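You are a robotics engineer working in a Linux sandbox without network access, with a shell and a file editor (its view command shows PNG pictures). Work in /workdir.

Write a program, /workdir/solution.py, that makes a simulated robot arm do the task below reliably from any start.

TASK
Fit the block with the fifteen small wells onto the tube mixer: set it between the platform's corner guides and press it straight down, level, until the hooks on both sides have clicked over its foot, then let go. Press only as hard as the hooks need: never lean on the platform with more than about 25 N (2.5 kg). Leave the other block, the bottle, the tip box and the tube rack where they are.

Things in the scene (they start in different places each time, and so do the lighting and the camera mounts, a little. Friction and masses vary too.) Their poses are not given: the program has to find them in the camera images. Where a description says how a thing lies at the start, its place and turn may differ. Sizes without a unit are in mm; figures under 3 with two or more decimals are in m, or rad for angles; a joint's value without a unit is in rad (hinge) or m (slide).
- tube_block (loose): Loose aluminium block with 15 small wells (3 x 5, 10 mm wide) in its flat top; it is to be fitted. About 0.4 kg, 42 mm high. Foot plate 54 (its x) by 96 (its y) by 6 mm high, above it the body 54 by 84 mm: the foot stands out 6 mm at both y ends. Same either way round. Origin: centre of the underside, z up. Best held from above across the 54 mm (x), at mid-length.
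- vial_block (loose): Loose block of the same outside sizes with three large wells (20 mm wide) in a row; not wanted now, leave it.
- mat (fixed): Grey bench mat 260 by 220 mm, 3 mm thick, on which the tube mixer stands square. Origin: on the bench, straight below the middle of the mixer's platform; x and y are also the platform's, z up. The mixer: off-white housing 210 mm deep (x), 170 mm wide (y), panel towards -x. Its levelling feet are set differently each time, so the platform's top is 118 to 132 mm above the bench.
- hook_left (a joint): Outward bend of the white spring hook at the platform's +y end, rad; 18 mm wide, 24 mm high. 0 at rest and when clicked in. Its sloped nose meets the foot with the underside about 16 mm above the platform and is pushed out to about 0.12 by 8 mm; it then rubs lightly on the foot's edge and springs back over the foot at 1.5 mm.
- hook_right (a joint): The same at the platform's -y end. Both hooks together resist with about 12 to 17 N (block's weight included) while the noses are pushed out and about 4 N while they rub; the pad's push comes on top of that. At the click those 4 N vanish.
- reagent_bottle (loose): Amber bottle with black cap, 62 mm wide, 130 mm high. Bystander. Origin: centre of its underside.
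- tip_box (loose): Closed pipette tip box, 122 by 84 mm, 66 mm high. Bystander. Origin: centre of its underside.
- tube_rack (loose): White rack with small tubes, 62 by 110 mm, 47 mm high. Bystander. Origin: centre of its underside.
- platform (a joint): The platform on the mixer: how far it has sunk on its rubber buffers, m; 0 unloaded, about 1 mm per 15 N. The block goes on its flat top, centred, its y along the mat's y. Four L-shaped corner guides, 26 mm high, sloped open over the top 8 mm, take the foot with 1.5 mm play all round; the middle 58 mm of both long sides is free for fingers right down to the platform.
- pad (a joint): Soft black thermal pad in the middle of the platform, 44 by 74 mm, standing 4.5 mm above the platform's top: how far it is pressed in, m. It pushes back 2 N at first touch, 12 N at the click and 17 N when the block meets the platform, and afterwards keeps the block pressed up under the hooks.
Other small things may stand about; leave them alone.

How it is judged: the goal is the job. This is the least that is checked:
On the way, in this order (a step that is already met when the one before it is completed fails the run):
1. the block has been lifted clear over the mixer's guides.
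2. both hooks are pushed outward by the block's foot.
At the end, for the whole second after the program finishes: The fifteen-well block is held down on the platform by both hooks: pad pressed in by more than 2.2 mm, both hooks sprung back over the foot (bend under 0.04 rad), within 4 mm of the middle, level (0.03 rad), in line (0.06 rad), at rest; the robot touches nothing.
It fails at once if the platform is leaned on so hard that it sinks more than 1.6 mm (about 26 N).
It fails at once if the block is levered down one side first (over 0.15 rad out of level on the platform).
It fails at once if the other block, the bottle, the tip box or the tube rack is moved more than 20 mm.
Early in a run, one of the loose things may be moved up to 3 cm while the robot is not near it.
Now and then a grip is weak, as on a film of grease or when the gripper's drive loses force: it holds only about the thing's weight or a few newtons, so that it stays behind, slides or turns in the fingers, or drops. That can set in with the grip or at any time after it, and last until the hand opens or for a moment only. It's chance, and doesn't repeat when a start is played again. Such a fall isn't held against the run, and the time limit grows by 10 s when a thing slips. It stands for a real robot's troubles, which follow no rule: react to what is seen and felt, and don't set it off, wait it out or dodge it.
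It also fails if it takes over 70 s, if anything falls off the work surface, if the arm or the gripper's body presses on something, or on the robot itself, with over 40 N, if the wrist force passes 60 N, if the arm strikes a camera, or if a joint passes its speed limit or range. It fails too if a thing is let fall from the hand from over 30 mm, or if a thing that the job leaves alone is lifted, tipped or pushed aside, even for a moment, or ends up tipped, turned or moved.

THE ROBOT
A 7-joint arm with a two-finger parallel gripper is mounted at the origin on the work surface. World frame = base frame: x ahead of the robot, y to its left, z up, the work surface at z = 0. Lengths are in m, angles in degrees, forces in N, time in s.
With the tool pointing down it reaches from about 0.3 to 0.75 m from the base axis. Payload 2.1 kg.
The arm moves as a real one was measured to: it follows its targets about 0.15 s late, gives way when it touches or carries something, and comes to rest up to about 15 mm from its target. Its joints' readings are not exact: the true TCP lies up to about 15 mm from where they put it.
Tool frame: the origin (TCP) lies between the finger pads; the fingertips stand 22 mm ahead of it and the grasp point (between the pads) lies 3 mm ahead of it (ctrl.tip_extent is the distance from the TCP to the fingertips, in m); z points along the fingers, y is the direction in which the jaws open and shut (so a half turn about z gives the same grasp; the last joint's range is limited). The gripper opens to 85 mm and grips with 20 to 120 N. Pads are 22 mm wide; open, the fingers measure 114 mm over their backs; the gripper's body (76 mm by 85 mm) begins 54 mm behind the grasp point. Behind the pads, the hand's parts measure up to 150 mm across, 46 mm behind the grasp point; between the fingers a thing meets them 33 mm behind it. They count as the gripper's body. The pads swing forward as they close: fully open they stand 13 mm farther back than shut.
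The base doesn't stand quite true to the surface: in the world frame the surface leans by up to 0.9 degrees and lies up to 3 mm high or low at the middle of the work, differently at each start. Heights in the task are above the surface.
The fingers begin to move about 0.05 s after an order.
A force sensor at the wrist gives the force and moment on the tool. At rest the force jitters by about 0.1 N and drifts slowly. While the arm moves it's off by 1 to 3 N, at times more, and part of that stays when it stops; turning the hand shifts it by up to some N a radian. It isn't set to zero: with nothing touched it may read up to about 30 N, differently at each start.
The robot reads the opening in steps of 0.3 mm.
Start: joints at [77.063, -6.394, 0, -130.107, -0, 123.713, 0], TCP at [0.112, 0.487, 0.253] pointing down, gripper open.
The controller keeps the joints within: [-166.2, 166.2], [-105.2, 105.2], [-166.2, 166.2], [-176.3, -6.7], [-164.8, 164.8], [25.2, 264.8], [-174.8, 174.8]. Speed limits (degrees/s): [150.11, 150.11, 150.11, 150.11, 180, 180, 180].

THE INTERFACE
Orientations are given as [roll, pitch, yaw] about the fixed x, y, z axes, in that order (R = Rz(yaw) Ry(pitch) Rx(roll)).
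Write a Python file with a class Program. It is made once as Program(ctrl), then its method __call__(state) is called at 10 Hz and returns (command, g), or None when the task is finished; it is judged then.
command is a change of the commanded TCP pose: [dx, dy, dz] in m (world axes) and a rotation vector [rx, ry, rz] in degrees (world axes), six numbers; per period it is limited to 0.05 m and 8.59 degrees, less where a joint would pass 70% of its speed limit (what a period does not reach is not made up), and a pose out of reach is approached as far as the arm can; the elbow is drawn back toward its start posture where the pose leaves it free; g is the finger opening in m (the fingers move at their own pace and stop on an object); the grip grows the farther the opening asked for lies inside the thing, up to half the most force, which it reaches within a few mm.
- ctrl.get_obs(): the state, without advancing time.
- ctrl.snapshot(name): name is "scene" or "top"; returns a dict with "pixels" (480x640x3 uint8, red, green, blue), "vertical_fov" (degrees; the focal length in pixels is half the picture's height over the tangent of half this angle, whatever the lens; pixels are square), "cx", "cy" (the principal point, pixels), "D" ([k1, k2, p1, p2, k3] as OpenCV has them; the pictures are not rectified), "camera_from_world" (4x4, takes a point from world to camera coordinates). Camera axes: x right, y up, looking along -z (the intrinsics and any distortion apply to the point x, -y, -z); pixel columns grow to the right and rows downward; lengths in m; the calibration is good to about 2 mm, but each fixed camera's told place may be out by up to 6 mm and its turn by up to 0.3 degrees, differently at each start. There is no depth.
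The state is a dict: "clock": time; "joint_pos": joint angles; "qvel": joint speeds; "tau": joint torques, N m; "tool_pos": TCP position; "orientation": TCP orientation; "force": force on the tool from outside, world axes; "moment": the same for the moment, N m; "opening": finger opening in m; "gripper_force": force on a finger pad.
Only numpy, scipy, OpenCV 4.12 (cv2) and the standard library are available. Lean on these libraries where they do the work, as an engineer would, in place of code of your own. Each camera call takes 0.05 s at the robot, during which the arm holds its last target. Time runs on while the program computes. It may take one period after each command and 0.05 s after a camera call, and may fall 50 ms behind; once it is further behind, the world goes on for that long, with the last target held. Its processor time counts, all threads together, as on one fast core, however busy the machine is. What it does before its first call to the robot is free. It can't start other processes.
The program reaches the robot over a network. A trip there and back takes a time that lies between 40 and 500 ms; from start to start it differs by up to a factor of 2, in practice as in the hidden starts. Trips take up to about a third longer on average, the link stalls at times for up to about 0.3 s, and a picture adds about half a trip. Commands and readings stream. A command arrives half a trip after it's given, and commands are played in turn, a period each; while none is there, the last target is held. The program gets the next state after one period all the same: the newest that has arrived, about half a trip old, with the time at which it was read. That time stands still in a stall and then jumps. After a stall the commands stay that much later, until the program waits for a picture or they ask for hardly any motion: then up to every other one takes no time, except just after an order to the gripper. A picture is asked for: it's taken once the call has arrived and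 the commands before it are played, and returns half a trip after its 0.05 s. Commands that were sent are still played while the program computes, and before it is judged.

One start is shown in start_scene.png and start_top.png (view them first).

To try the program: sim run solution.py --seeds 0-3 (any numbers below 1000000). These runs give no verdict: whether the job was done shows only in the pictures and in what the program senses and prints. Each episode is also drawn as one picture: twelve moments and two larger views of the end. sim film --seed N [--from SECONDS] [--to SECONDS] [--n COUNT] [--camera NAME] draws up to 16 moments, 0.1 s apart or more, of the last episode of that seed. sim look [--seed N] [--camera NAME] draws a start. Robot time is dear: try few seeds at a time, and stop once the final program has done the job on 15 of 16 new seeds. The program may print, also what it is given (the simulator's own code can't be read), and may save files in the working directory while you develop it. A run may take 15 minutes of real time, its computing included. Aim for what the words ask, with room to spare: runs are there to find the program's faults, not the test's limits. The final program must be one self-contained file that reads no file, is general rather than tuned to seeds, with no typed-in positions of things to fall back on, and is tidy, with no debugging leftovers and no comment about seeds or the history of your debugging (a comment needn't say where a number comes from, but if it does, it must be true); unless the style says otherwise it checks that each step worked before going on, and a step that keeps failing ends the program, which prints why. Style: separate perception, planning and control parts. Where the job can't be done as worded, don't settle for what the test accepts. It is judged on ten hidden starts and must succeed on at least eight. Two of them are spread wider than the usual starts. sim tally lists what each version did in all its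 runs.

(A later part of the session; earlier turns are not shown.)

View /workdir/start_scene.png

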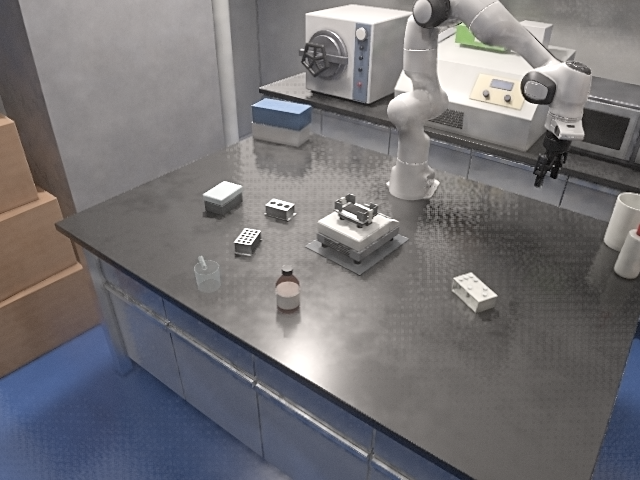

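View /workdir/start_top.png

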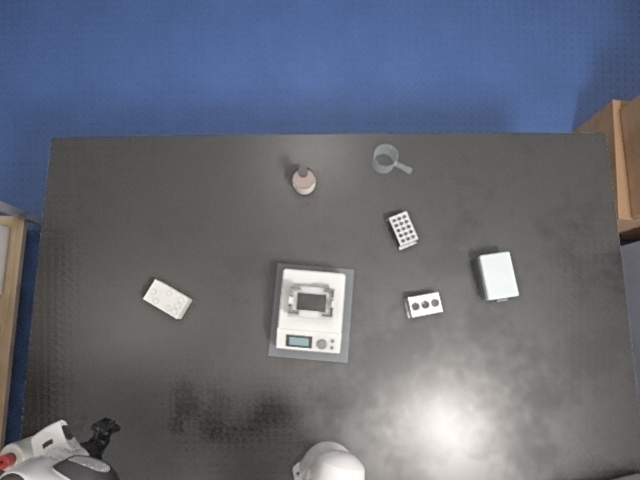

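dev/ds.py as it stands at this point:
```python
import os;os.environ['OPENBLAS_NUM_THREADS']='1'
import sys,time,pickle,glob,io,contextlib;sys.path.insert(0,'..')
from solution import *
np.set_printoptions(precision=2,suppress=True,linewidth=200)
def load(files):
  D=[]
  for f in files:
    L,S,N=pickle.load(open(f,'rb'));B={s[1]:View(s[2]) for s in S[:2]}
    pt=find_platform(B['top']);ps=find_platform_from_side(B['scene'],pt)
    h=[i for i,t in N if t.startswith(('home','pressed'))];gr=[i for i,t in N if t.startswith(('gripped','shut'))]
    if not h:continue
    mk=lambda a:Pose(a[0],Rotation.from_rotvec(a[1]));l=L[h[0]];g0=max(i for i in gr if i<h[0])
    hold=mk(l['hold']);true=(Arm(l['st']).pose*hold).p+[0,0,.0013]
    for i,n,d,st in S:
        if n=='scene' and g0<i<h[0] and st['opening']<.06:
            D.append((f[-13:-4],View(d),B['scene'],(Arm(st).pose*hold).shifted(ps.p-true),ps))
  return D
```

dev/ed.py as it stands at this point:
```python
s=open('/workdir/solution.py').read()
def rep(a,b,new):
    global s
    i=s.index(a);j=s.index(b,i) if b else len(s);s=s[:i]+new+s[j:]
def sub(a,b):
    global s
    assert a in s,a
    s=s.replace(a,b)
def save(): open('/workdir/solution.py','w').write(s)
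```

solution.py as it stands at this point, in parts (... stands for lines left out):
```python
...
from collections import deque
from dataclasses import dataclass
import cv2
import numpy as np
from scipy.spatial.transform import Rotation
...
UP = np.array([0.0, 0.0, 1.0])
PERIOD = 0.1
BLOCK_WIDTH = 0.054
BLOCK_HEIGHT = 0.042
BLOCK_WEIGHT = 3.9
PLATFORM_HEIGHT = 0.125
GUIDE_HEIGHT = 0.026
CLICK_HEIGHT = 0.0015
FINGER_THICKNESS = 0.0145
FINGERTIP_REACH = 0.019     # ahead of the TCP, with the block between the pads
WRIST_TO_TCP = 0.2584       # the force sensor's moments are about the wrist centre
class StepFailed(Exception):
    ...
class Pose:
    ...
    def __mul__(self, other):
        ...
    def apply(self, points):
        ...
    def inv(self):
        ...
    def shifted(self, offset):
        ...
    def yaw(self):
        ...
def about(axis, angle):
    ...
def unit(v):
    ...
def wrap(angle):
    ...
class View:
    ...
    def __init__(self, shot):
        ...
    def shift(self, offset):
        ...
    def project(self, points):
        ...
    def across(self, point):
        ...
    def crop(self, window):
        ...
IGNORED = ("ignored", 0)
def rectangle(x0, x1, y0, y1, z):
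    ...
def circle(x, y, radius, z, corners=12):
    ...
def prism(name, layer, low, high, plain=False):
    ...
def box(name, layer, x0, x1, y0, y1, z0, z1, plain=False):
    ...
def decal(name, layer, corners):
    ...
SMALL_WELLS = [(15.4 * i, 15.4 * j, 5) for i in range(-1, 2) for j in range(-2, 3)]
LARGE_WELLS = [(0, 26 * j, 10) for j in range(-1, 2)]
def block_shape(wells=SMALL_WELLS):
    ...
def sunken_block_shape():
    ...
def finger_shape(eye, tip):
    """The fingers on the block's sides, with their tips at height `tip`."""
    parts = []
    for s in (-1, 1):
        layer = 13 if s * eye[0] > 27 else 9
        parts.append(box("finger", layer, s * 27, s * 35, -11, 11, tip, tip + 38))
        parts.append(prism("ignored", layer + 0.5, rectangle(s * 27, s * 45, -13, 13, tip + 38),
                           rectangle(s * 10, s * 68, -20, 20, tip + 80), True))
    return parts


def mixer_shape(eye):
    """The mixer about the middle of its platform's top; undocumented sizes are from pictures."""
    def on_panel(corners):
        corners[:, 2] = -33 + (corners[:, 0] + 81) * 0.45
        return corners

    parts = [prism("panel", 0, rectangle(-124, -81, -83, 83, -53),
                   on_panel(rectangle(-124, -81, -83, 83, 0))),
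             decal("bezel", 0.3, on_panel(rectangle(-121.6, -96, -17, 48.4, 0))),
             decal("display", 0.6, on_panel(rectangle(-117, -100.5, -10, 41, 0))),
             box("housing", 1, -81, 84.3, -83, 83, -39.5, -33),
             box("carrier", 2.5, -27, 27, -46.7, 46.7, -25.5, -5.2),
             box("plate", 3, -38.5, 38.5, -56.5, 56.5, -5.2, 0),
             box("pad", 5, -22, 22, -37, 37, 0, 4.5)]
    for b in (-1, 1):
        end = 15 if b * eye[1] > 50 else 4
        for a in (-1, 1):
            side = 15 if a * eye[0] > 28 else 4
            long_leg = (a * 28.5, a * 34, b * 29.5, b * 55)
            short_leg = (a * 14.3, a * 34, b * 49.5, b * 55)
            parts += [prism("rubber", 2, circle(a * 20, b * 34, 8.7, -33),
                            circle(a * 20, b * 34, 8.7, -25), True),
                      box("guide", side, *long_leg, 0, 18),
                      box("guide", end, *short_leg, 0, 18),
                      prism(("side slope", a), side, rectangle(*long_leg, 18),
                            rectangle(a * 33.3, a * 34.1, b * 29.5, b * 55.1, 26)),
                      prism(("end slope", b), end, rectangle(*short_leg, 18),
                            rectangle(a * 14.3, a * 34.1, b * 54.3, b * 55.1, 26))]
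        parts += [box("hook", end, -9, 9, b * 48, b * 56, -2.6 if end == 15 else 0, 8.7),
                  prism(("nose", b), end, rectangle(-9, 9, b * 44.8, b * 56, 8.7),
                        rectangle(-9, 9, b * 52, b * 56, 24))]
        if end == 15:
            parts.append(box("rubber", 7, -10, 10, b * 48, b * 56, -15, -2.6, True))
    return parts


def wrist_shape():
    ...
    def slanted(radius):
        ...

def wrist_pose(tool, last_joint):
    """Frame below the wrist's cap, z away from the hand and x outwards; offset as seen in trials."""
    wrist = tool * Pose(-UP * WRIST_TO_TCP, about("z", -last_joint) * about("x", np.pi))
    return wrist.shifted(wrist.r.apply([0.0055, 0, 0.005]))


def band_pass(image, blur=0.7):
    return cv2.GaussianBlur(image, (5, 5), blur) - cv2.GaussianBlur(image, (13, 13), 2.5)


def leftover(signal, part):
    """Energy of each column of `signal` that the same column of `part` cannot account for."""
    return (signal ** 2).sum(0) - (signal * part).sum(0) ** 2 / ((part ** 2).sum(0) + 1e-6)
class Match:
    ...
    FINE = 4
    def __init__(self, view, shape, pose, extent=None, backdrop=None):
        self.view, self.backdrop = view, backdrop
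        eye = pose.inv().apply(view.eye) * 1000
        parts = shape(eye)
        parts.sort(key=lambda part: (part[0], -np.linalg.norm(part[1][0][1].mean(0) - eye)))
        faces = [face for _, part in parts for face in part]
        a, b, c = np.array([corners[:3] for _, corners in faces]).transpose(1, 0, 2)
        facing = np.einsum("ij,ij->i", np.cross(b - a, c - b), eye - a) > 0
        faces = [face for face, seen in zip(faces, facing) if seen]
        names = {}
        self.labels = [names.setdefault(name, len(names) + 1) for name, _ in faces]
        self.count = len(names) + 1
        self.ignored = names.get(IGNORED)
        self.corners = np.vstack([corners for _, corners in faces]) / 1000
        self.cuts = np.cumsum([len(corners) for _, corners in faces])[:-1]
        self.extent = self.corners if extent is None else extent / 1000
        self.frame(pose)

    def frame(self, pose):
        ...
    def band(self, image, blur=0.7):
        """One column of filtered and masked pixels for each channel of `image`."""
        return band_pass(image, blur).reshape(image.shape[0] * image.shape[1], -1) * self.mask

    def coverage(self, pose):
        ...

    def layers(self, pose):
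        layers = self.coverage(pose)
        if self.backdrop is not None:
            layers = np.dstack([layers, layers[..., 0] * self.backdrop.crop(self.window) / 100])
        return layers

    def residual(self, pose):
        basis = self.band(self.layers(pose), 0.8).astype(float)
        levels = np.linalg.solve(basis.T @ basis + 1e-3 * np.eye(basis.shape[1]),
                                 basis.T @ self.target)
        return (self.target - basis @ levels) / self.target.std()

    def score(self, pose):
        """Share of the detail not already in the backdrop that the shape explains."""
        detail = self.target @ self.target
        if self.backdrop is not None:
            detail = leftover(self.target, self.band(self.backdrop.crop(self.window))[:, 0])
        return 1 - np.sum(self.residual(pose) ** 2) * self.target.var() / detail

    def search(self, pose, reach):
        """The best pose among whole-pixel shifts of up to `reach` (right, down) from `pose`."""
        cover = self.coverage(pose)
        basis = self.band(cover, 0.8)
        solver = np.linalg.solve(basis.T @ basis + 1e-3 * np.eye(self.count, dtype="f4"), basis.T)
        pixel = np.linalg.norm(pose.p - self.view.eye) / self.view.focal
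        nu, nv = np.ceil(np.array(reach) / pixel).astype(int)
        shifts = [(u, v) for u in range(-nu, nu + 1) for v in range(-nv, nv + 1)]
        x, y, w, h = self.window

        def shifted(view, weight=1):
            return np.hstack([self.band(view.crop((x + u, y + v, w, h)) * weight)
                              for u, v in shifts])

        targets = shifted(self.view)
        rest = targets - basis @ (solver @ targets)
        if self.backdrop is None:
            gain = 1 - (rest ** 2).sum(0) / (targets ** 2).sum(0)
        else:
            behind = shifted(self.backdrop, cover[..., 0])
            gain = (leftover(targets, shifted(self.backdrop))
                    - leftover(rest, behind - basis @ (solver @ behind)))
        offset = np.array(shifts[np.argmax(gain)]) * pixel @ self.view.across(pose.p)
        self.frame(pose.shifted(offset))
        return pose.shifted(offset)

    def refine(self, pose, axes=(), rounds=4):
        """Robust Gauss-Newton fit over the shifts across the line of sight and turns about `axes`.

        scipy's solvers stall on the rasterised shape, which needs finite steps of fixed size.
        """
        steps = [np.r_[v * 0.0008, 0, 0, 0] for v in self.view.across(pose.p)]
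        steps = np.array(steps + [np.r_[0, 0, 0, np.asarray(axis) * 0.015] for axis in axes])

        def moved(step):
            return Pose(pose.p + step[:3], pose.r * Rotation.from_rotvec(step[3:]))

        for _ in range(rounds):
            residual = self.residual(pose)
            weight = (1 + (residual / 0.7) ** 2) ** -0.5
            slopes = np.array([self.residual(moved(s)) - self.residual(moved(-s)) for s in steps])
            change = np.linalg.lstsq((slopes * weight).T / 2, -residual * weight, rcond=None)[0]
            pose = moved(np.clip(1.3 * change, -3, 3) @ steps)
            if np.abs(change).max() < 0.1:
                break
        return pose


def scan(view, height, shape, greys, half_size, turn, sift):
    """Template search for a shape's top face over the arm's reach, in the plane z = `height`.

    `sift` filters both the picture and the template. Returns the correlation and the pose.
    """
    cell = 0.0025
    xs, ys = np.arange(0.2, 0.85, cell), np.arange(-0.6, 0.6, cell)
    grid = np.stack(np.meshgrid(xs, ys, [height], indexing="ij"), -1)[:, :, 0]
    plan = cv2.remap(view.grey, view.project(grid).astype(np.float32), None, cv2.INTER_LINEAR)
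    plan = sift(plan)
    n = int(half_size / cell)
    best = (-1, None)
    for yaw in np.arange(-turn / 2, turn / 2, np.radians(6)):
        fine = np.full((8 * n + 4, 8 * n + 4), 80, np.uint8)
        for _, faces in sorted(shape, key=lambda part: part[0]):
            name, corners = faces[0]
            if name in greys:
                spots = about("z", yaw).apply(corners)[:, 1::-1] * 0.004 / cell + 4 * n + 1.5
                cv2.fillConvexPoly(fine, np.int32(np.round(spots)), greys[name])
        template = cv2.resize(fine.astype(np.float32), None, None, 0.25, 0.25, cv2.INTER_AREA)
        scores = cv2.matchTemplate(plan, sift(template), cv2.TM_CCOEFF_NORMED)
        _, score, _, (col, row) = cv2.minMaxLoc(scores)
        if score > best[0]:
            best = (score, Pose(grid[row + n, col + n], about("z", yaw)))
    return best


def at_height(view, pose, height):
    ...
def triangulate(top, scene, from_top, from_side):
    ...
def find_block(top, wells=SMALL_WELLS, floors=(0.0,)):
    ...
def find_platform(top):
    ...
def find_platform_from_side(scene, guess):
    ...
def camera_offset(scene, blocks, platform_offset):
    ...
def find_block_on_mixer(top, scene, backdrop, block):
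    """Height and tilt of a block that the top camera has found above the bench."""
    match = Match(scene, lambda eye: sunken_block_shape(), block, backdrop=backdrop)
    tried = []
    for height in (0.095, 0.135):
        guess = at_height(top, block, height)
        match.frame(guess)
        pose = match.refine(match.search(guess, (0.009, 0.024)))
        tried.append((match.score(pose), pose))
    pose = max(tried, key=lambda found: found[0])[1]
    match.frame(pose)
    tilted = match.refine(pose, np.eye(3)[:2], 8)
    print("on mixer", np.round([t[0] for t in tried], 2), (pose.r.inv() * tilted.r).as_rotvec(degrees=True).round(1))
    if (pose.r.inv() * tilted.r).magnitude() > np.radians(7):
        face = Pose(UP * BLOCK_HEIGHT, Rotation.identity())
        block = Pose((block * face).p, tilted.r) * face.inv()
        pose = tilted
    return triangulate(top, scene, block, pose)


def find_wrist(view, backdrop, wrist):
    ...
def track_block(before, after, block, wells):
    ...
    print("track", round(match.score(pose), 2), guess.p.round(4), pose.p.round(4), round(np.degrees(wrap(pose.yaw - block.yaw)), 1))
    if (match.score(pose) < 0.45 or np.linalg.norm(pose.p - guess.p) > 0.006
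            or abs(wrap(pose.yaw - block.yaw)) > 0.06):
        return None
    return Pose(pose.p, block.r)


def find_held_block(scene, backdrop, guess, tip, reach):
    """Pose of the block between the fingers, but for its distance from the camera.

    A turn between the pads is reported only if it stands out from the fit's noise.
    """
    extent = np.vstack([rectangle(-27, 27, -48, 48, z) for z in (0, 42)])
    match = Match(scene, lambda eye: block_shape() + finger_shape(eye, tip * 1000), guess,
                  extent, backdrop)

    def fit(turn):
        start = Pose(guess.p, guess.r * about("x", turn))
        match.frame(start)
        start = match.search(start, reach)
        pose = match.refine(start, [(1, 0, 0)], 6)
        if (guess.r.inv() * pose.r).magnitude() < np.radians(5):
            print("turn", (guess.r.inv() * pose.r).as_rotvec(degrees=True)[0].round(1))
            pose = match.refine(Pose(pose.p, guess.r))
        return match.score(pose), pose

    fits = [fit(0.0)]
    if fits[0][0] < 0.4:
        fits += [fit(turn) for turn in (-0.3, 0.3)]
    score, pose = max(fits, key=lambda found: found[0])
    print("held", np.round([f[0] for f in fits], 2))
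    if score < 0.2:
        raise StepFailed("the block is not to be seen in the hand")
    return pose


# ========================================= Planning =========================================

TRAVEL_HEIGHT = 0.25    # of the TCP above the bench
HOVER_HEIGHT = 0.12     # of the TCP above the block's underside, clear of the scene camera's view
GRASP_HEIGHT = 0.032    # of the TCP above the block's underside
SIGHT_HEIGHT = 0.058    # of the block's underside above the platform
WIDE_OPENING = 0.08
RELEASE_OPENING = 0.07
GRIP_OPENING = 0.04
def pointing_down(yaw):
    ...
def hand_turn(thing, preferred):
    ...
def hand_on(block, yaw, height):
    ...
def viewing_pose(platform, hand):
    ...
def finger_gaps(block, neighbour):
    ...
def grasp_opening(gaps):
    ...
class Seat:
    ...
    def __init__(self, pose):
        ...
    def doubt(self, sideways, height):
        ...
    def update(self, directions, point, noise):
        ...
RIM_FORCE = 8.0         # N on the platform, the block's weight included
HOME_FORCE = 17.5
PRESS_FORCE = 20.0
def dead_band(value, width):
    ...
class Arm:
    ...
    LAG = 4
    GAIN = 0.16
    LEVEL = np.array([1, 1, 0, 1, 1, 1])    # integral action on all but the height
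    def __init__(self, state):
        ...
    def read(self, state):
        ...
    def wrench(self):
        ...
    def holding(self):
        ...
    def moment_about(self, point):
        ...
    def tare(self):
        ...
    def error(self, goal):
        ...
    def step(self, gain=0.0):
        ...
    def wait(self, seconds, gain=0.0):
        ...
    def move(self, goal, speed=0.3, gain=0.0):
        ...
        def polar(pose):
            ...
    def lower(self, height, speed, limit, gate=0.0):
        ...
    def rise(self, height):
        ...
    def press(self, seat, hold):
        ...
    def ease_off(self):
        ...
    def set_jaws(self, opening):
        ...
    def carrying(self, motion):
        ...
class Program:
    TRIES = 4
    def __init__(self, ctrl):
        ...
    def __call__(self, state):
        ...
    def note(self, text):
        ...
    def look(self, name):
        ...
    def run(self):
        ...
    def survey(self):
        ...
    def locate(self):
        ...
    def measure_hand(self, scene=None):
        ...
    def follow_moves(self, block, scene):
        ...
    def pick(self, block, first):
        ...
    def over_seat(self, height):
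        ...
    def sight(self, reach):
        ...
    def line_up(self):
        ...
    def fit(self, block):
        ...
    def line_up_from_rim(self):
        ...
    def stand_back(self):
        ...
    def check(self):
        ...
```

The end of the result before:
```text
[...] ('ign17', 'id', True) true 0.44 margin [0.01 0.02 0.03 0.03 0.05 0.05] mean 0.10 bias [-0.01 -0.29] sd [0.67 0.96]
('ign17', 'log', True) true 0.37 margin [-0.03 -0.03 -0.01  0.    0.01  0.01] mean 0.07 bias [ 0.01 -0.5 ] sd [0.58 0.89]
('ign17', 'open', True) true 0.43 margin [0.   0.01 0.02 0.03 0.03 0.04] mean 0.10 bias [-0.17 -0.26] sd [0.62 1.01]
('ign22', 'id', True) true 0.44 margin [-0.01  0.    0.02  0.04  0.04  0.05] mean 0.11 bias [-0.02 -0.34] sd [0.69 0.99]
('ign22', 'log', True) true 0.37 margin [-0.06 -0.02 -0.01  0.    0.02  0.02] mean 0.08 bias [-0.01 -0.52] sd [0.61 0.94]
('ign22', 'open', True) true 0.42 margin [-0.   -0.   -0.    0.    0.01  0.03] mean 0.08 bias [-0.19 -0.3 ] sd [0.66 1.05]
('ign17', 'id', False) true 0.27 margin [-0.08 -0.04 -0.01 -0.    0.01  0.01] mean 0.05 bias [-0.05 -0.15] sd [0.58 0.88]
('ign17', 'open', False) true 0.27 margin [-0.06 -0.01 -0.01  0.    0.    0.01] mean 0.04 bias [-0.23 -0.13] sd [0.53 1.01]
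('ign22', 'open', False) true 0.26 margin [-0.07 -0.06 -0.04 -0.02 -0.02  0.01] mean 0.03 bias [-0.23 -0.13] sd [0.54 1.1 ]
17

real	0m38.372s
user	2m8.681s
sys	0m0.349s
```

```bash
cd /workdir/dev; cat > e2.py <<'E'
from ds import *
D=load(sorted(glob.glob('old/*')+glob.glob('runs/*')))
ext=np.vstack([rectangle(-27,27,-48,48,z) for z in(0,42)]);R=[]
for name,v,b,g,ps in D:
    m=Match(v,lambda e:block_shape()+finger_shape(e,13),g,ext,b);p=m.refine(g);m.frame(p)
    l=m.layers(p);A=m.band(l,.8);k=np.linalg.lstsq(A,m.target,rcond=None)[0];im=v.crop(m.window);y=l@k;r=m.residual(p).reshape(im.shape)*50+128
    print(name,m.score(p).round(2),(k-k[0]).round(0))
    R.append(np.vstack([cv2.resize(x,(220,200),interpolation=cv2.INTER_CUBIC) for x in(im*1.3,(y-y.mean()+im.mean())*1.3,r)]))
R=R[:18];R+=[0*R[0]]*(-len(R)%9)
cv2.imwrite('a.png',np.clip(np.vstack([np.hstack(R[i:i+9]) for i in range(0,len(R),9)]),0,255).astype(np.uint8))
E
python3 e2.py
```

View /workdir/dev/a.png

```text
215451766 0.43 [0.00e+00 5.26e+06 2.40e+01 5.00e+01 3.60e+01 1.55e+02 6.70e+01 3.70e+01 1.15e+02 5.00e+01 5.20e+01 4.00e+01 5.26e+06]
215451766 0.54 [0.00e+00 8.87e+06 5.00e+01 8.60e+01 6.60e+01 2.11e+02 1.21e+02 5.70e+01 1.63e+02 8.50e+01 1.02e+02 9.10e+01 8.87e+06]
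215451766 0.39 [0.00e+00 4.98e+06 3.40e+01 6.80e+01 4.40e+01 1.69e+02 1.11e+02 5.60e+01 1.30e+02 6.30e+01 7.70e+01 7.80e+01 4.98e+06]
215452905 0.52 [0.00e+00 2.12e+06 7.40e+01 6.00e+01 6.60e+01 1.60e+02 1.11e+02 4.80e+01 1.41e+02 8.60e+01 8.20e+01 1.20e+02 2.12e+06]
215452905 0.56 [0.00e+00 1.18e+07 9.40e+01 8.00e+01 1.00e+02 2.03e+02 1.51e+02 1.02e+02 1.72e+02 1.22e+02 1.44e+02 1.44e+02 1.18e+07]
215452905 0.44 [0.00e+00 8.70e+06 7.40e+01 6.20e+01 8.00e+01 1.61e+02 1.40e+02 5.60e+01 1.64e+02 1.04e+02 9.40e+01 1.13e+02 8.70e+06]
215918718 0.38 [0.00e+00 7.19e+06 8.00e+01 1.16e+02 7.50e+01 1.69e+02 1.34e+02 1.03e+02 1.44e+02 1.16e+02 1.18e+02 1.06e+02 7.19e+06]
215918757 0.53 [ 0.00e+00 -5.16e+06  4.20e+01  7.60e+01  5.00e+01  2.43e+02  6.60e+01  7.60e+01  1.29e+02  3.40e+01  7.00e+01  3.40e+01 -5.16e+06]
215918768 0.56 [0.00e+00 1.69e+06 1.08e+02 1.20e+02 1.32e+02 2.81e+02 1.26e+02 6.60e+01 2.69e+02 1.18e+02 1.18e+02 1.21e+02 1.69e+06]
215920579 0.44 [ 0.00e+00 -2.05e+06  4.50e+01  3.90e+01  3.30e+01  1.44e+02  6.00e+01  8.20e+01  1.23e+02  8.00e+01  5.80e+01  5.70e+01 -2.05e+06]
216180677 0.46 [0.00e+00 6.30e+06 5.20e+01 4.00e+01 5.20e+01 1.30e+02 6.50e+01 9.20e+01 1.31e+02 7.10e+01 6.40e+01 6.60e+01 6.30e+06]
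216210010 0.51 [0.00e+00 4.85e+06 1.10e+01 1.50e+01 2.00e+01 1.91e+02 5.30e+01 7.40e+01 1.00e+02 3.60e+01 7.40e+01 3.30e+01 4.85e+06]
216211018 0.55 [ 0.00e+00 -4.09e+06  1.00e+02  5.80e+01  1.04e+02  2.58e+02  5.30e+01  1.31e+02  2.48e+02  8.90e+01  1.25e+02  3.50e+01 -4.09e+06]
216212851 0.56 [0.00e+00 4.47e+06 9.40e+01 8.90e+01 1.36e+02 1.62e+02 1.12e+02 1.12e+02 2.18e+02 1.00e+02 1.14e+02 9.50e+01 4.47e+06]
216239161 0.54 [0.00e+00 1.29e+07 8.30e+01 8.40e+01 5.40e+01 1.30e+02 1.97e+02 1.17e+02 1.62e+02 1.28e+02 1.24e+02 1.73e+02 1.29e+07]
216264563 0.2 [ 0.00e+00 -3.72e+06  6.50e+01  4.60e+01  8.30e+01  1.40e+02  8.40e+01  9.20e+01  1.31e+02  8.40e+01  1.04e+02  6.70e+01 -3.72e+06]
216264563 0.43 [0.00e+00 2.20e+07 8.80e+01 6.80e+01 9.20e+01 1.76e+02 1.76e+02 1.86e+02 1.38e+02 1.14e+02 1.24e+02 1.16e+02 2.20e+07]
```

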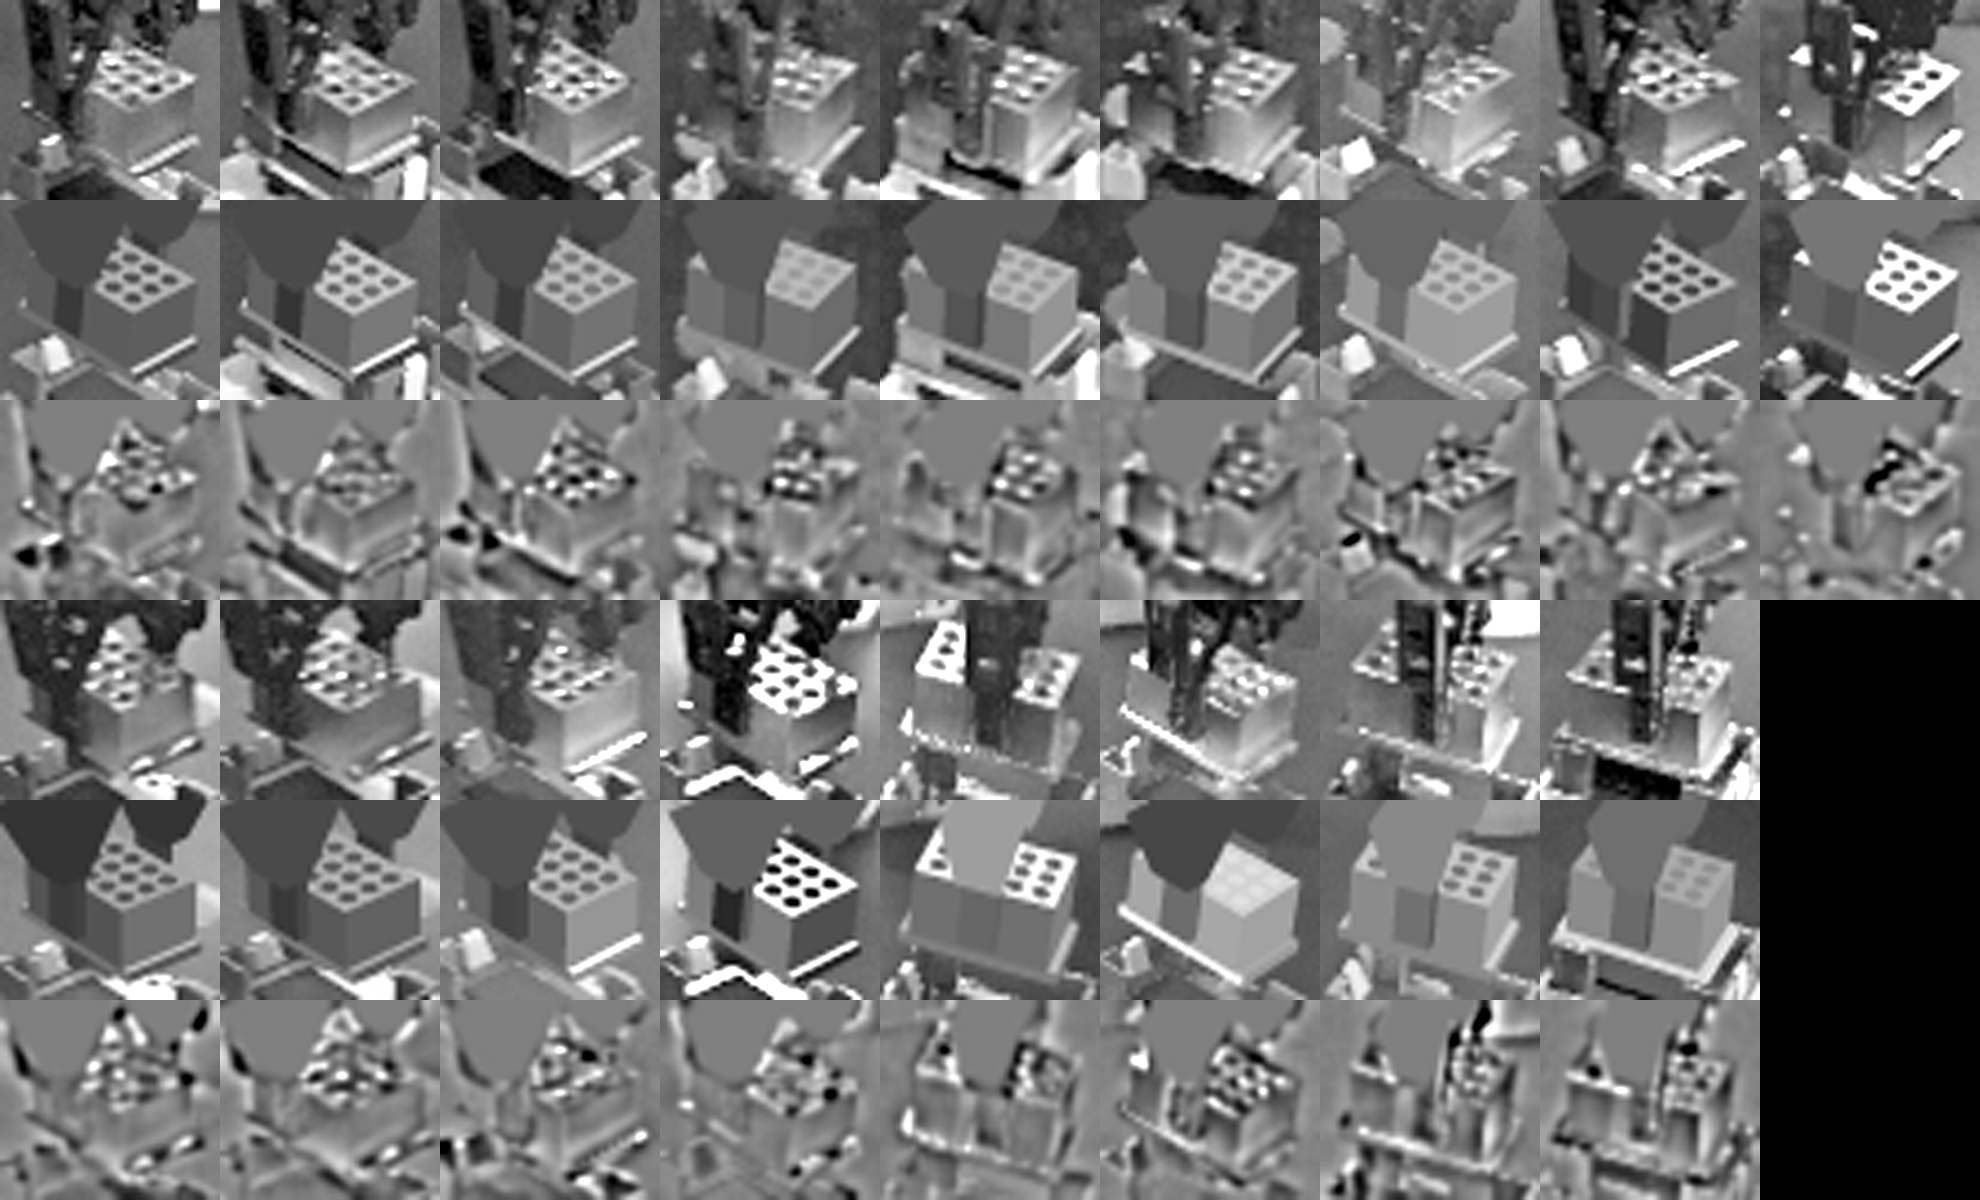

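```bash
cd /workdir/dev; cat > e3.py <<'E'
from ds import *
D=load(sorted(glob.glob('old/*')+glob.glob('runs/*')))
ext=np.vstack([rectangle(-27,27,-48,48,z) for z in(0,42)])
def fing(eye,w,wf,ig,tip=13):
    P=[]
    for s in(-1,1):
        l=13 if s*eye[0]>27 else 9
        P+=[box('ignored' if ig else 'finger',l,s*27,s*35,-wf,wf,tip,tip+38,True),prism('ignored',l+.5,rectangle(s*27,s*45,-w,w,tip+34),rectangle(s*10,s*70,-w,w,tip+90),True)]
    P.append(box('ignored',8,-60,20,-w-5,w+5,42,110,True))
    return P
def ev(w,wf,ig,lam,ww,rob,near,s2,wells=True):
  out=[]
  for name,v,b,g,ps in D:
    keys={}
    def sh(e):
        P=block_shape(SMALL_WELLS if wells else [])+fing(e,w,wf,ig);keys['P']=P;keys['e']=e;return P
    m=Match(v,sh,g,ext,b);names={}
    for _,fs in keys['P']:
        for k,c in fs:
            if np.cross(c[1]-c[0],c[2]-c[1])@(keys['e']-c[0])>0:names.setdefault(k,len(names)+1)
    k0=np.zeros(m.count+1);lamv=np.ones(m.count+1)*lam
    for k,i in names.items(): k0[i]={('body',0):165,('foot',0):180,'well':100,('finger',0):55,IGNORED:55}.get(k,115 if k[0]=='foot' else 90)
    k0[-1]=85;lamv[-1]*=.3
    if 'well' in names:lamv[names['well']]*=2
    bp=lambda im,s=.7:(cv2.GaussianBlur(im,(5,5),s)-cv2.GaussianBlur(im,(0,0),s2)).reshape(im.shape[0]*im.shape[1],-1)
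    def sc(p):
        m.frame(p);l=m.layers(p);W=m.mask[:,0].copy()
        if wells:W*=1-(1-ww)*np.clip(cv2.GaussianBlur(l[...,names['well']],(3,3),0)*2,0,1).ravel()
        if near:W*=(cv2.dilate(((1-l[...,0]-l[...,m.ignored])>.3).astype(np.uint8),np.ones((2*near+1,)*2))).ravel()
        A=(bp(l,.8)*W[:,None]).astype(float);y=bp(v.crop(m.window))[:,0]*W;bb=bp(b.crop(m.window))[:,0]*W
        a0=A@k0;gain=np.clip(a0@y/(a0@a0),.5,2);kk=k0*gain
        k=kk+np.linalg.solve(A.T@A+np.diag(lamv+1e-3),A.T@(y-A@kk));r=y-A@k;pen=(lamv*(k-kk)**2).sum()
        r0=y-bb*np.clip((y@bb)/(bb@bb+1e-6),0,1.2)
        rho=(lambda r:(rob**2*np.log1p((r/rob)**2)).sum()) if rob else (lambda r:r@r)
        return rho(r0)-rho(r)-pen*(.5 if rob else 1)
    A=v.across(g.p);us=np.arange(-.015,.0151,.0015)
    G=np.array([[sc(g.shifted(np.array([u,x])@A)) for u in us] for x in us]);d=np.hypot(*np.meshgrid(us,us));t=G[d<.0025].max();i=np.unravel_index(np.where(d<.0025,G,-1e9).argmax(),G.shape)
    out.append(1-G[np.hypot(*np.meshgrid(us-us[i[1]],us-us[i[0]]))>.0044].max()/t)
  return np.array(out)
base=dict(w=16,wf=11,ig=0,lam=0,ww=1,rob=0,near=0,s2=2.5)
jobs=eval(sys.argv[1])
def job(j):return ev(**{**base,**j})
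from multiprocessing import Pool
for j,o in zip(jobs,Pool(4).map(job,jobs,1)):print(j,np.sort(o)[:6],'mean %.2f'%o.mean(),'s9',o[15].round(2))
E
time python3 e3.py "[{},dict(w=20),dict(ig=1,wf=16),dict(lam=1),dict(lam=5),dict(ww=.4),dict(rob=10),dict(near=2),dict(s2=1.6),dict(s2=4),dict(wells=False),dict(lam=2,ig=1,wf=16,w=20),dict(lam=2,ig=1,wf=16,w=20,rob=10),dict(lam=2,ig=1,wf=16,w=20,rob=10,ww=.5),dict(lam=2,w=20,rob=10),dict(lam=2,w=20,rob=10,s2=1.6)]"
```

```text
{} [-0.    0.04  0.05  0.08  0.1   0.15] mean 0.24 s9 -0.0
{'w': 20} [0.01 0.03 0.04 0.07 0.08 0.09] mean 0.21 s9 0.08
{'ig': 1, 'wf': 16} [-0.06  0.03  0.05  0.06  0.11  0.14] mean 0.22 s9 -0.06
{'lam': 1} [0.1  0.1  0.14 0.16 0.19 0.2 ] mean 0.28 s9 0.16
{'lam': 5} [0.18 0.21 0.22 0.24 0.26 0.26] mean 0.36 s9 0.47
{'ww': 0.4} [-0.06  0.04  0.06  0.12  0.14  0.16] mean 0.22 s9 -0.06
{'rob': 10} [-0.17  0.03  0.06  0.07  0.1   0.13] mean 0.25 s9 0.06
{'near': 2} [0.05 0.07 0.09 0.16 0.19 0.23] mean 0.29 s9 0.09
{'s2': 1.6} [0.13 0.14 0.14 0.16 0.17 0.18] mean 0.29 s9 0.18
{'s2': 4} [-0.11 -0.04  0.02  0.02  0.02  0.05] mean 0.13 s9 -0.11
{'wells': False} [-0.16  0.02  0.04  0.05  0.05  0.12] mean 0.16 s9 -0.16
{'lam': 2, 'ig': 1, 'wf': 16, 'w': 20} [0.05 0.1  0.11 0.12 0.13 0.18] mean 0.27 s9 0.27
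{'lam': 2, 'ig': 1, 'wf': 16, 'w': 20, 'rob': 10} [0.06 0.07 0.13 0.2  0.21 0.26] mean 0.37 s9 0.26
{'lam': 2, 'ig': 1, 'wf': 16, 'w': 20, 'rob': 10, 'ww': 0.5} [0.04 0.07 0.16 0.18 0.23 0.25] mean 0.36 s9 0.25
{'lam': 2, 'w': 20, 'rob': 10} [-0.04  0.13  0.18  0.22  0.28  0.28] mean 0.35 s9 0.28
{'lam': 2, 'w': 20, 'rob': 10, 's2': 1.6} [-0.04  0.14  0.24  0.29  0.38  0.43] mean 0.48 s9 0.76

real	0m50.745s
user	2m54.560s
sys	0m0.338s
```

```bash
cd /workdir/dev; python3 e3.py "[dict(lam=l,s2=s,near=n,w=w,ig=i,wf=11+5*i) for l in (5,20,200) for s in (1.6,2.0) for n,w,i in ((0,16,0),(2,16,0),(2,18,1),(1,16,0))]"
```

```text
{'lam': 5, 's2': 1.6, 'near': 0, 'w': 16, 'ig': 0, 'wf': 11} [0.28 0.28 0.33 0.39 0.42 0.47] mean 0.53 s9 0.94
{'lam': 5, 's2': 1.6, 'near': 2, 'w': 16, 'ig': 0, 'wf': 11} [0.31 0.41 0.47 0.5  0.5  0.52] mean 0.57 s9 0.81
{'lam': 5, 's2': 1.6, 'near': 2, 'w': 18, 'ig': 1, 'wf': 16} [0.31 0.32 0.38 0.42 0.47 0.49] mean 0.54 s9 0.78
{'lam': 5, 's2': 1.6, 'near': 1, 'w': 16, 'ig': 0, 'wf': 11} [0.32 0.47 0.49 0.52 0.53 0.54] mean 0.59 s9 0.83
{'lam': 5, 's2': 2.0, 'near': 0, 'w': 16, 'ig': 0, 'wf': 11} [0.23 0.3  0.32 0.34 0.34 0.38] mean 0.45 s9 0.67
{'lam': 5, 's2': 2.0, 'near': 2, 'w': 16, 'ig': 0, 'wf': 11} [0.28 0.36 0.36 0.39 0.39 0.41] mean 0.49 s9 0.61
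{'lam': 5, 's2': 2.0, 'near': 2, 'w': 18, 'ig': 1, 'wf': 16} [0.26 0.28 0.36 0.4  0.41 0.43] mean 0.47 s9 0.59
{'lam': 5, 's2': 2.0, 'near': 1, 'w': 16, 'ig': 0, 'wf': 11} [0.28 0.36 0.37 0.45 0.48 0.48] mean 0.51 s9 0.65
{'lam': 20, 's2': 1.6, 'near': 0, 'w': 16, 'ig': 0, 'wf': 11} [0.35 0.41 0.44 0.5  0.51 0.52] mean 0.60 s9 1.13
{'lam': 20, 's2': 1.6, 'near': 2, 'w': 16, 'ig': 0, 'wf': 11} [0.43 0.52 0.53 0.54 0.55 0.56] mean 0.64 s9 0.95
{'lam': 20, 's2': 1.6, 'near': 2, 'w': 18, 'ig': 1, 'wf': 16} [0.34 0.4  0.47 0.48 0.52 0.54] mean 0.60 s9 0.89
{'lam': 20, 's2': 1.6, 'near': 1, 'w': 16, 'ig': 0, 'wf': 11} [0.48 0.53 0.54 0.54 0.55 0.64] mean 0.65 s9 0.93
{'lam': 20, 's2': 2.0, 'near': 0, 'w': 16, 'ig': 0, 'wf': 11} [0.37 0.38 0.39 0.39 0.42 0.44] mean 0.53 s9 1.0
{'lam': 20, 's2': 2.0, 'near': 2, 'w': 16, 'ig': 0, 'wf': 11} [0.39 0.41 0.42 0.46 0.48 0.49] mean 0.56 s9 0.86
{'lam': 20, 's2': 2.0, 'near': 2, 'w': 18, 'ig': 1, 'wf': 16} [0.28 0.44 0.44 0.46 0.48 0.48] mean 0.54 s9 0.77
{'lam': 20, 's2': 2.0, 'near': 1, 'w': 16, 'ig': 0, 'wf': 11} [0.42 0.43 0.48 0.5  0.53 0.54] mean 0.59 s9 0.89
{'lam': 200, 's2': 1.6, 'near': 0, 'w': 16, 'ig': 0, 'wf': 11} [0.44 0.47 0.51 0.53 0.57 0.6 ] mean 0.67 s9 1.28
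{'lam': 200, 's2': 1.6, 'near': 2, 'w': 16, 'ig': 0, 'wf': 11} [0.46 0.52 0.53 0.6  0.63 0.65] mean 0.68 s9 1.01
{'lam': 200, 's2': 1.6, 'near': 2, 'w': 18, 'ig': 1, 'wf': 16} [0.38 0.38 0.44 0.52 0.53 0.56] mean 0.63 s9 0.96
{'lam': 200, 's2': 1.6, 'near': 1, 'w': 16, 'ig': 0, 'wf': 11} [0.48 0.52 0.56 0.57 0.65 0.67] mean 0.69 s9 0.98
{'lam': 200, 's2': 2.0, 'near': 0, 'w': 16, 'ig': 0, 'wf': 11} [0.42 0.43 0.44 0.52 0.53 0.54] mean 0.60 s9 1.24
{'lam': 200, 's2': 2.0, 'near': 2, 'w': 16, 'ig': 0, 'wf': 11} [0.45 0.46 0.51 0.56 0.59 0.59] mean 0.62 s9 1.02
{'lam': 200, 's2': 2.0, 'near': 2, 'w': 18, 'ig': 1, 'wf': 16} [0.34 0.37 0.46 0.49 0.51 0.53] mean 0.58 s9 1.01
{'lam': 200, 's2': 2.0, 'near': 1, 'w': 16, 'ig': 0, 'wf': 11} [0.49 0.54 0.55 0.56 0.58 0.59] mean 0.65 s9 0.99
```

```bash
cd /workdir/dev; python3 - <<'E'
from ed import *
rep("    parts = []\n    for s in (-1, 1):\n        layer = 13","def mixer_shape",'''    parts = [box("ignored", 8, -60, 20, -21, 21, 42, 110, True)]
    for s in (-1, 1):
        layer = 13 if s * eye[0] > 27 else 9
        parts += [box("finger", layer, s * 27, s * 35, -11, 11, tip, tip + 38, True),
                  prism("ignored", layer + 0.5, rectangle(s * 27, s * 45, -16, 16, tip + 34),
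                        rectangle(s * 10, s * 70, -16, 16, tip + 90), True)]
    return parts


''')
sub('''def band_pass(image, blur=0.7):
    return cv2.GaussianBlur(image, (5, 5), blur) - cv2.GaussianBlur(image, (13, 13), 2.5)''','''def band_pass(image, blur=0.7, spread=2.5):
    return cv2.GaussianBlur(image, (5, 5), blur) - cv2.GaussianBlur(image, (13, 13), spread)''')
sub("    FINE = 4\n","    FINE = 4        # samples per pixel each way\n    SPREAD = 2.5    # coarsest detail compared, in pixels\n")
sub("band_pass(image, blur).reshape(image.shape[0] * image.shape[1], -1) * self.mask","band_pass(image, blur, self.SPREAD).reshape(image[:, :].shape[0] * image.shape[1], -1) * self.mask".replace("image[:, :]","image"))
sub("        self.ignored = names.get(IGNORED)\n","        self.names = list(names)\n        self.ignored = names.get(IGNORED)\n")
rep("    def residual(self","    def score(",'''    def residual(self, pose):
        basis = self.band(self.layers(pose), 0.8).astype(float)
        return (self.target - basis @ self.levels(basis)) / self.target.std()

    def levels(self, basis):
        return np.linalg.solve(basis.T @ basis + 1e-3 * np.eye(basis.shape[1]), basis.T @ self.target)

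''')
rep("    def search(self","    def refine(",'''    def gains(self, cover, shifted):
        """How well the shape fits at each shift; `shifted` gives a view's pixels at all of them."""
        basis = self.band(cover, 0.8)
        solver = np.linalg.solve(basis.T @ basis + 1e-3 * np.eye(self.count, dtype="f4"), basis.T)
        targets = shifted(self.view)
        rest = targets - basis @ (solver @ targets)
        if self.backdrop is None:
            return 1 - (rest ** 2).sum(0) / (targets ** 2).sum(0)
        behind = shifted(self.backdrop, cover[..., 0])
        return (leftover(targets, shifted(self.backdrop))
                - leftover(rest, behind - basis @ (solver @ behind)))

    def search(self, pose, reach):
        """The best pose among whole-pixel shifts of up to `reach` (right, down), and its gain."""
        self.frame(pose)
        pixel = np.linalg.norm(pose.p - self.view.eye) / self.view.focal
        nu, nv = np.ceil(np.array(reach) / pixel).astype(int)
        shifts = [(u, v) for u in range(-nu, nu + 1) for v in range(-nv, nv + 1)]
        x, y, w, h = self.window

        def shifted(view, weight=1):
            return np.array([self.band(view.crop((x + u, y + v, w, h)) * weight)[:, 0]
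                             for u, v in shifts]).T

        gains = self.gains(self.coverage(pose), shifted)
        offset = np.array(shifts[np.argmax(gains)]) * pixel @ self.view.across(pose.p)
        return pose.shifted(offset), gains.max()

''')
sub("        for _ in range(rounds):\n            residual","        self.frame(pose)\n        for _ in range(rounds):\n            residual")
sub("def scan(view",'''class HeldMatch(Match):
    """A match of the block in the hand, with the faces' grey levels kept near their usual values.

    Little of the block shows there, and free levels would let the fingers' edges stand in for it.
    """
    SPREAD = 1.6
    GREYS = {("body", 0): 165, ("foot", 0): 180, "well": 100, ("finger", 0): 55, IGNORED: 55}
    SIDE_GREYS = {"body": 90, "foot": 115}
    SHADE = 0.85    # of the backdrop, under the arm

    def usual(self):
        greys = [self.GREYS.get(name) or self.SIDE_GREYS[name[0]] for name in self.names]
        return np.array([0, *greys, 100 * self.SHADE], np.float32)

    def levels(self, basis):
        expected = basis @ self.usual()
        start = self.usual() * np.clip(expected @ self.target / (expected @ expected), 0.5, 2)
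        return start + np.linalg.solve(basis.T @ basis + 3 * np.eye(len(start)),
                                       basis.T @ (self.target - basis @ start))

    def gains(self, cover, shifted):
        targets = shifted(self.view)
        expected = (self.band(cover @ self.usual()[:-1], 0.8)
                    + self.SHADE * shifted(self.backdrop, cover[..., 0]))
        exposure = np.clip((expected * targets).sum(0) / (expected ** 2).sum(0), 0.5, 2)
        return (leftover(targets, shifted(self.backdrop))
                - ((targets - exposure * expected) ** 2).sum(0))


def scan(view''')
import re,ed
ed.s=re.sub(r"match\.refine\(match\.search\((\w+), (\([\d., ]+\))\)",r"match.refine(match.search(\1, \2)[0]",ed.s)
sub("        match.frame(guess)\n","")
sub("    match.frame(pose)\n    tilted","    tilted")
rep("    match = Match(scene, lambda eye: block_shape() + finger_shape","# ========================================= Planning",'''    match = HeldMatch(scene, lambda eye: block_shape() + finger_shape(eye, tip * 1000), guess,
                      extent, backdrop)
    half_pixel = np.linalg.norm(guess.p - scene.eye) / scene.focal / 2
    phases = np.array([(0, 0), (1, 1), (0, 1), (1, 0)]) @ scene.across(guess.p) * half_pixel

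    def search(turns, count):
        return max((match.search(Pose(guess.p + phase, guess.r * about("x", turn)), reach)
                    for turn in turns for phase in phases[:count]), key=lambda found: found[1])

    start, gain = search([0], 4)
    pose = match.refine(start)
    if match.score(pose) < SURE_FIT:
        turned, turned_gain = search([-0.36, -0.18, 0.18, 0.36], 2)
        start = turned if turned_gain > 1.2 * gain else start
    level = match.score(pose)
    turned = match.refine(start, [(1, 0, 0)], 6)
    print("held", round(level, 2), round(match.score(turned), 2), (guess.r.inv() * turned.r).as_rotvec(degrees=True)[0].round(1))
    if (guess.r.inv() * turned.r).magnitude() > np.radians(4.5) and match.score(turned) > level + 0.03:
        return turned
    return pose if level > 0.1 else None


''')
sub("def find_held_block(","SURE_FIT = 0.3\n\n\ndef find_held_block(")
save()
E
cat > e4.py <<'E'
from ds import *
D=load(sorted(glob.glob('old/*')+glob.glob('runs/*')));rng=np.random.default_rng(0)
def job(a):
    i,t=a;name,v,b,g,ps=D[i];A=v.across(g.p);rng=np.random.default_rng(i)
    g2=Pose(g.p+rng.normal(0,.004,3),g.r*about('x',np.radians(t)));t0=time.process_time();o=io.StringIO()
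    with contextlib.redirect_stdout(o):p=find_held_block(v,b,g2,.013,(.018,.03))
    return '%s %s %5.1f %.2fs'%(o.getvalue().strip()[5:].ljust(16),p and ('%4.1f %4.1f'%tuple(A@(p.p-g.p)*1e3)),np.degrees((p.r.inv()*g.r).magnitude()) if p else 0,time.process_time()-t0)
from multiprocessing import Pool
T=(0,7,-14);o=Pool(4).map(job,[(i,t) for i in range(len(D)) for t in T])
for i in range(len(D)):print(D[i][0],' | '.join(o[3*i:3*i+3]))
E
python3 e4.py
```

```text
215451766 0.46 0.47 0.7    -0.2  0.9   0.0 0.28s | 0.32 0.48 -6.1    0.5  1.4   0.9 0.27s | 0.14 0.48 14.7    0.4  1.2   0.7 0.87s
215451766 0.54 0.54 0.1     0.2  0.5   0.0 0.27s | 0.41 0.55 -6.3    0.7  1.0   0.7 0.30s | 0.32 0.5 10.3    -1.0 -1.7   3.7 0.38s
215451766 0.41 0.4 1.6     -0.4  0.4   0.0 0.32s | 0.32 0.39 -4.6    1.0  1.5   2.4 0.31s | 0.18 0.41 14.4   -0.3  0.5   0.4 0.91s
215452905 0.45 0.45 -0.5    0.8  0.8   0.0 0.27s | 0.34 0.44 -6.0    1.0  1.4   1.0 0.28s | 0.19 0.45 13.5    0.7  0.8   0.5 0.80s
215452905 0.51 0.52 -1.3    0.3  1.4   0.0 0.29s | 0.43 0.5 -4.7     1.2  2.4   2.3 0.27s | 0.32 0.4 5.9     -2.3 -2.9   8.1 0.32s
215452905 0.42 0.42 -0.2    0.5  0.8   0.0 0.28s | 0.32 0.36 -2.9    3.9  4.6   7.0 0.25s | 0.12 0.41 12.8   -0.2  0.3   1.2 0.77s
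215918718 0.32 0.33 0.0     0.7 -0.2   0.0 0.32s | 0.24 0.32 -8.4   -0.2 -1.2   1.4 0.95s | 0.12 0.32 12.7   -0.1 -1.2   1.3 1.04s
215918757 0.49 0.5 0.8      0.7 -1.0   0.0 0.29s | 0.39 0.5 -6.0     1.2 -0.4   1.0 0.26s | 0.21 0.51 15.3    1.3 -0.2   1.3 0.81s
215918768 0.56 0.57 -0.1    0.9 -1.5   0.0 0.24s | 0.3 0.57 -7.1     0.8 -1.5   0.1 0.29s | 0.31 0.57 13.4    0.6 -1.9   0.6 0.83s
215920579 0.41 0.41 0.1    -0.4 -2.6   0.0 0.29s | 0.23 0.39 -6.0   -0.8 -3.1   1.0 0.78s | 0.28 0.39 13.1    0.1 -2.3   0.9 0.73s
216180677 0.4 0.4 -0.9     -0.6 -0.9   0.0 0.29s | 0.23 0.39 -7.7   -0.2 -0.5   0.7 0.80s | 0.16 0.42 13.9   -0.5 -0.8   0.1 0.69s
216210010 0.47 0.48 0.0     0.0 -0.2   0.0 0.31s | 0.37 0.46 -4.9    1.0  1.0   2.1 0.31s | 0.22 0.48 14.0    0.2 -0.2   0.0 0.84s
216211018 0.53 0.53 0.9     0.2 -0.4   0.0 0.30s | 0.4 0.52 -5.8    -0.4 -1.0   1.2 0.32s | 0.15 0.53 15.1   -0.3 -0.9   1.1 0.75s
216212851 0.52 0.52 -0.1    0.3 -0.1   0.0 0.40s | 0.02 0.48 -7.3    0.3 -0.3   0.3 0.77s | 0.21 0.47 13.8    0.3 -0.2   0.2 0.78s
216239161 0.43 0.44 -0.6    0.6 -1.1   0.0 0.33s | 0.27 0.43 -7.6    0.6 -1.2   0.6 0.75s | 0.18 0.42 13.0    0.3 -1.3   1.0 0.84s
216264563 0.16 0.22 1.1     0.1 -1.7   0.0 0.84s | 0.08 0.19 -7.6    0.1 -3.0   0.6 0.85s | -0.01 0.19 13.4   0.1 -2.9   0.6 0.89s
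216264563 0.41 0.42 1.7     0.0 -0.3   0.0 0.65s | 0.31 0.4 -4.2     2.6  3.8   7.0 0.36s | 0.15 0.42 16.9    1.5  0.4   2.9 1.25s
```

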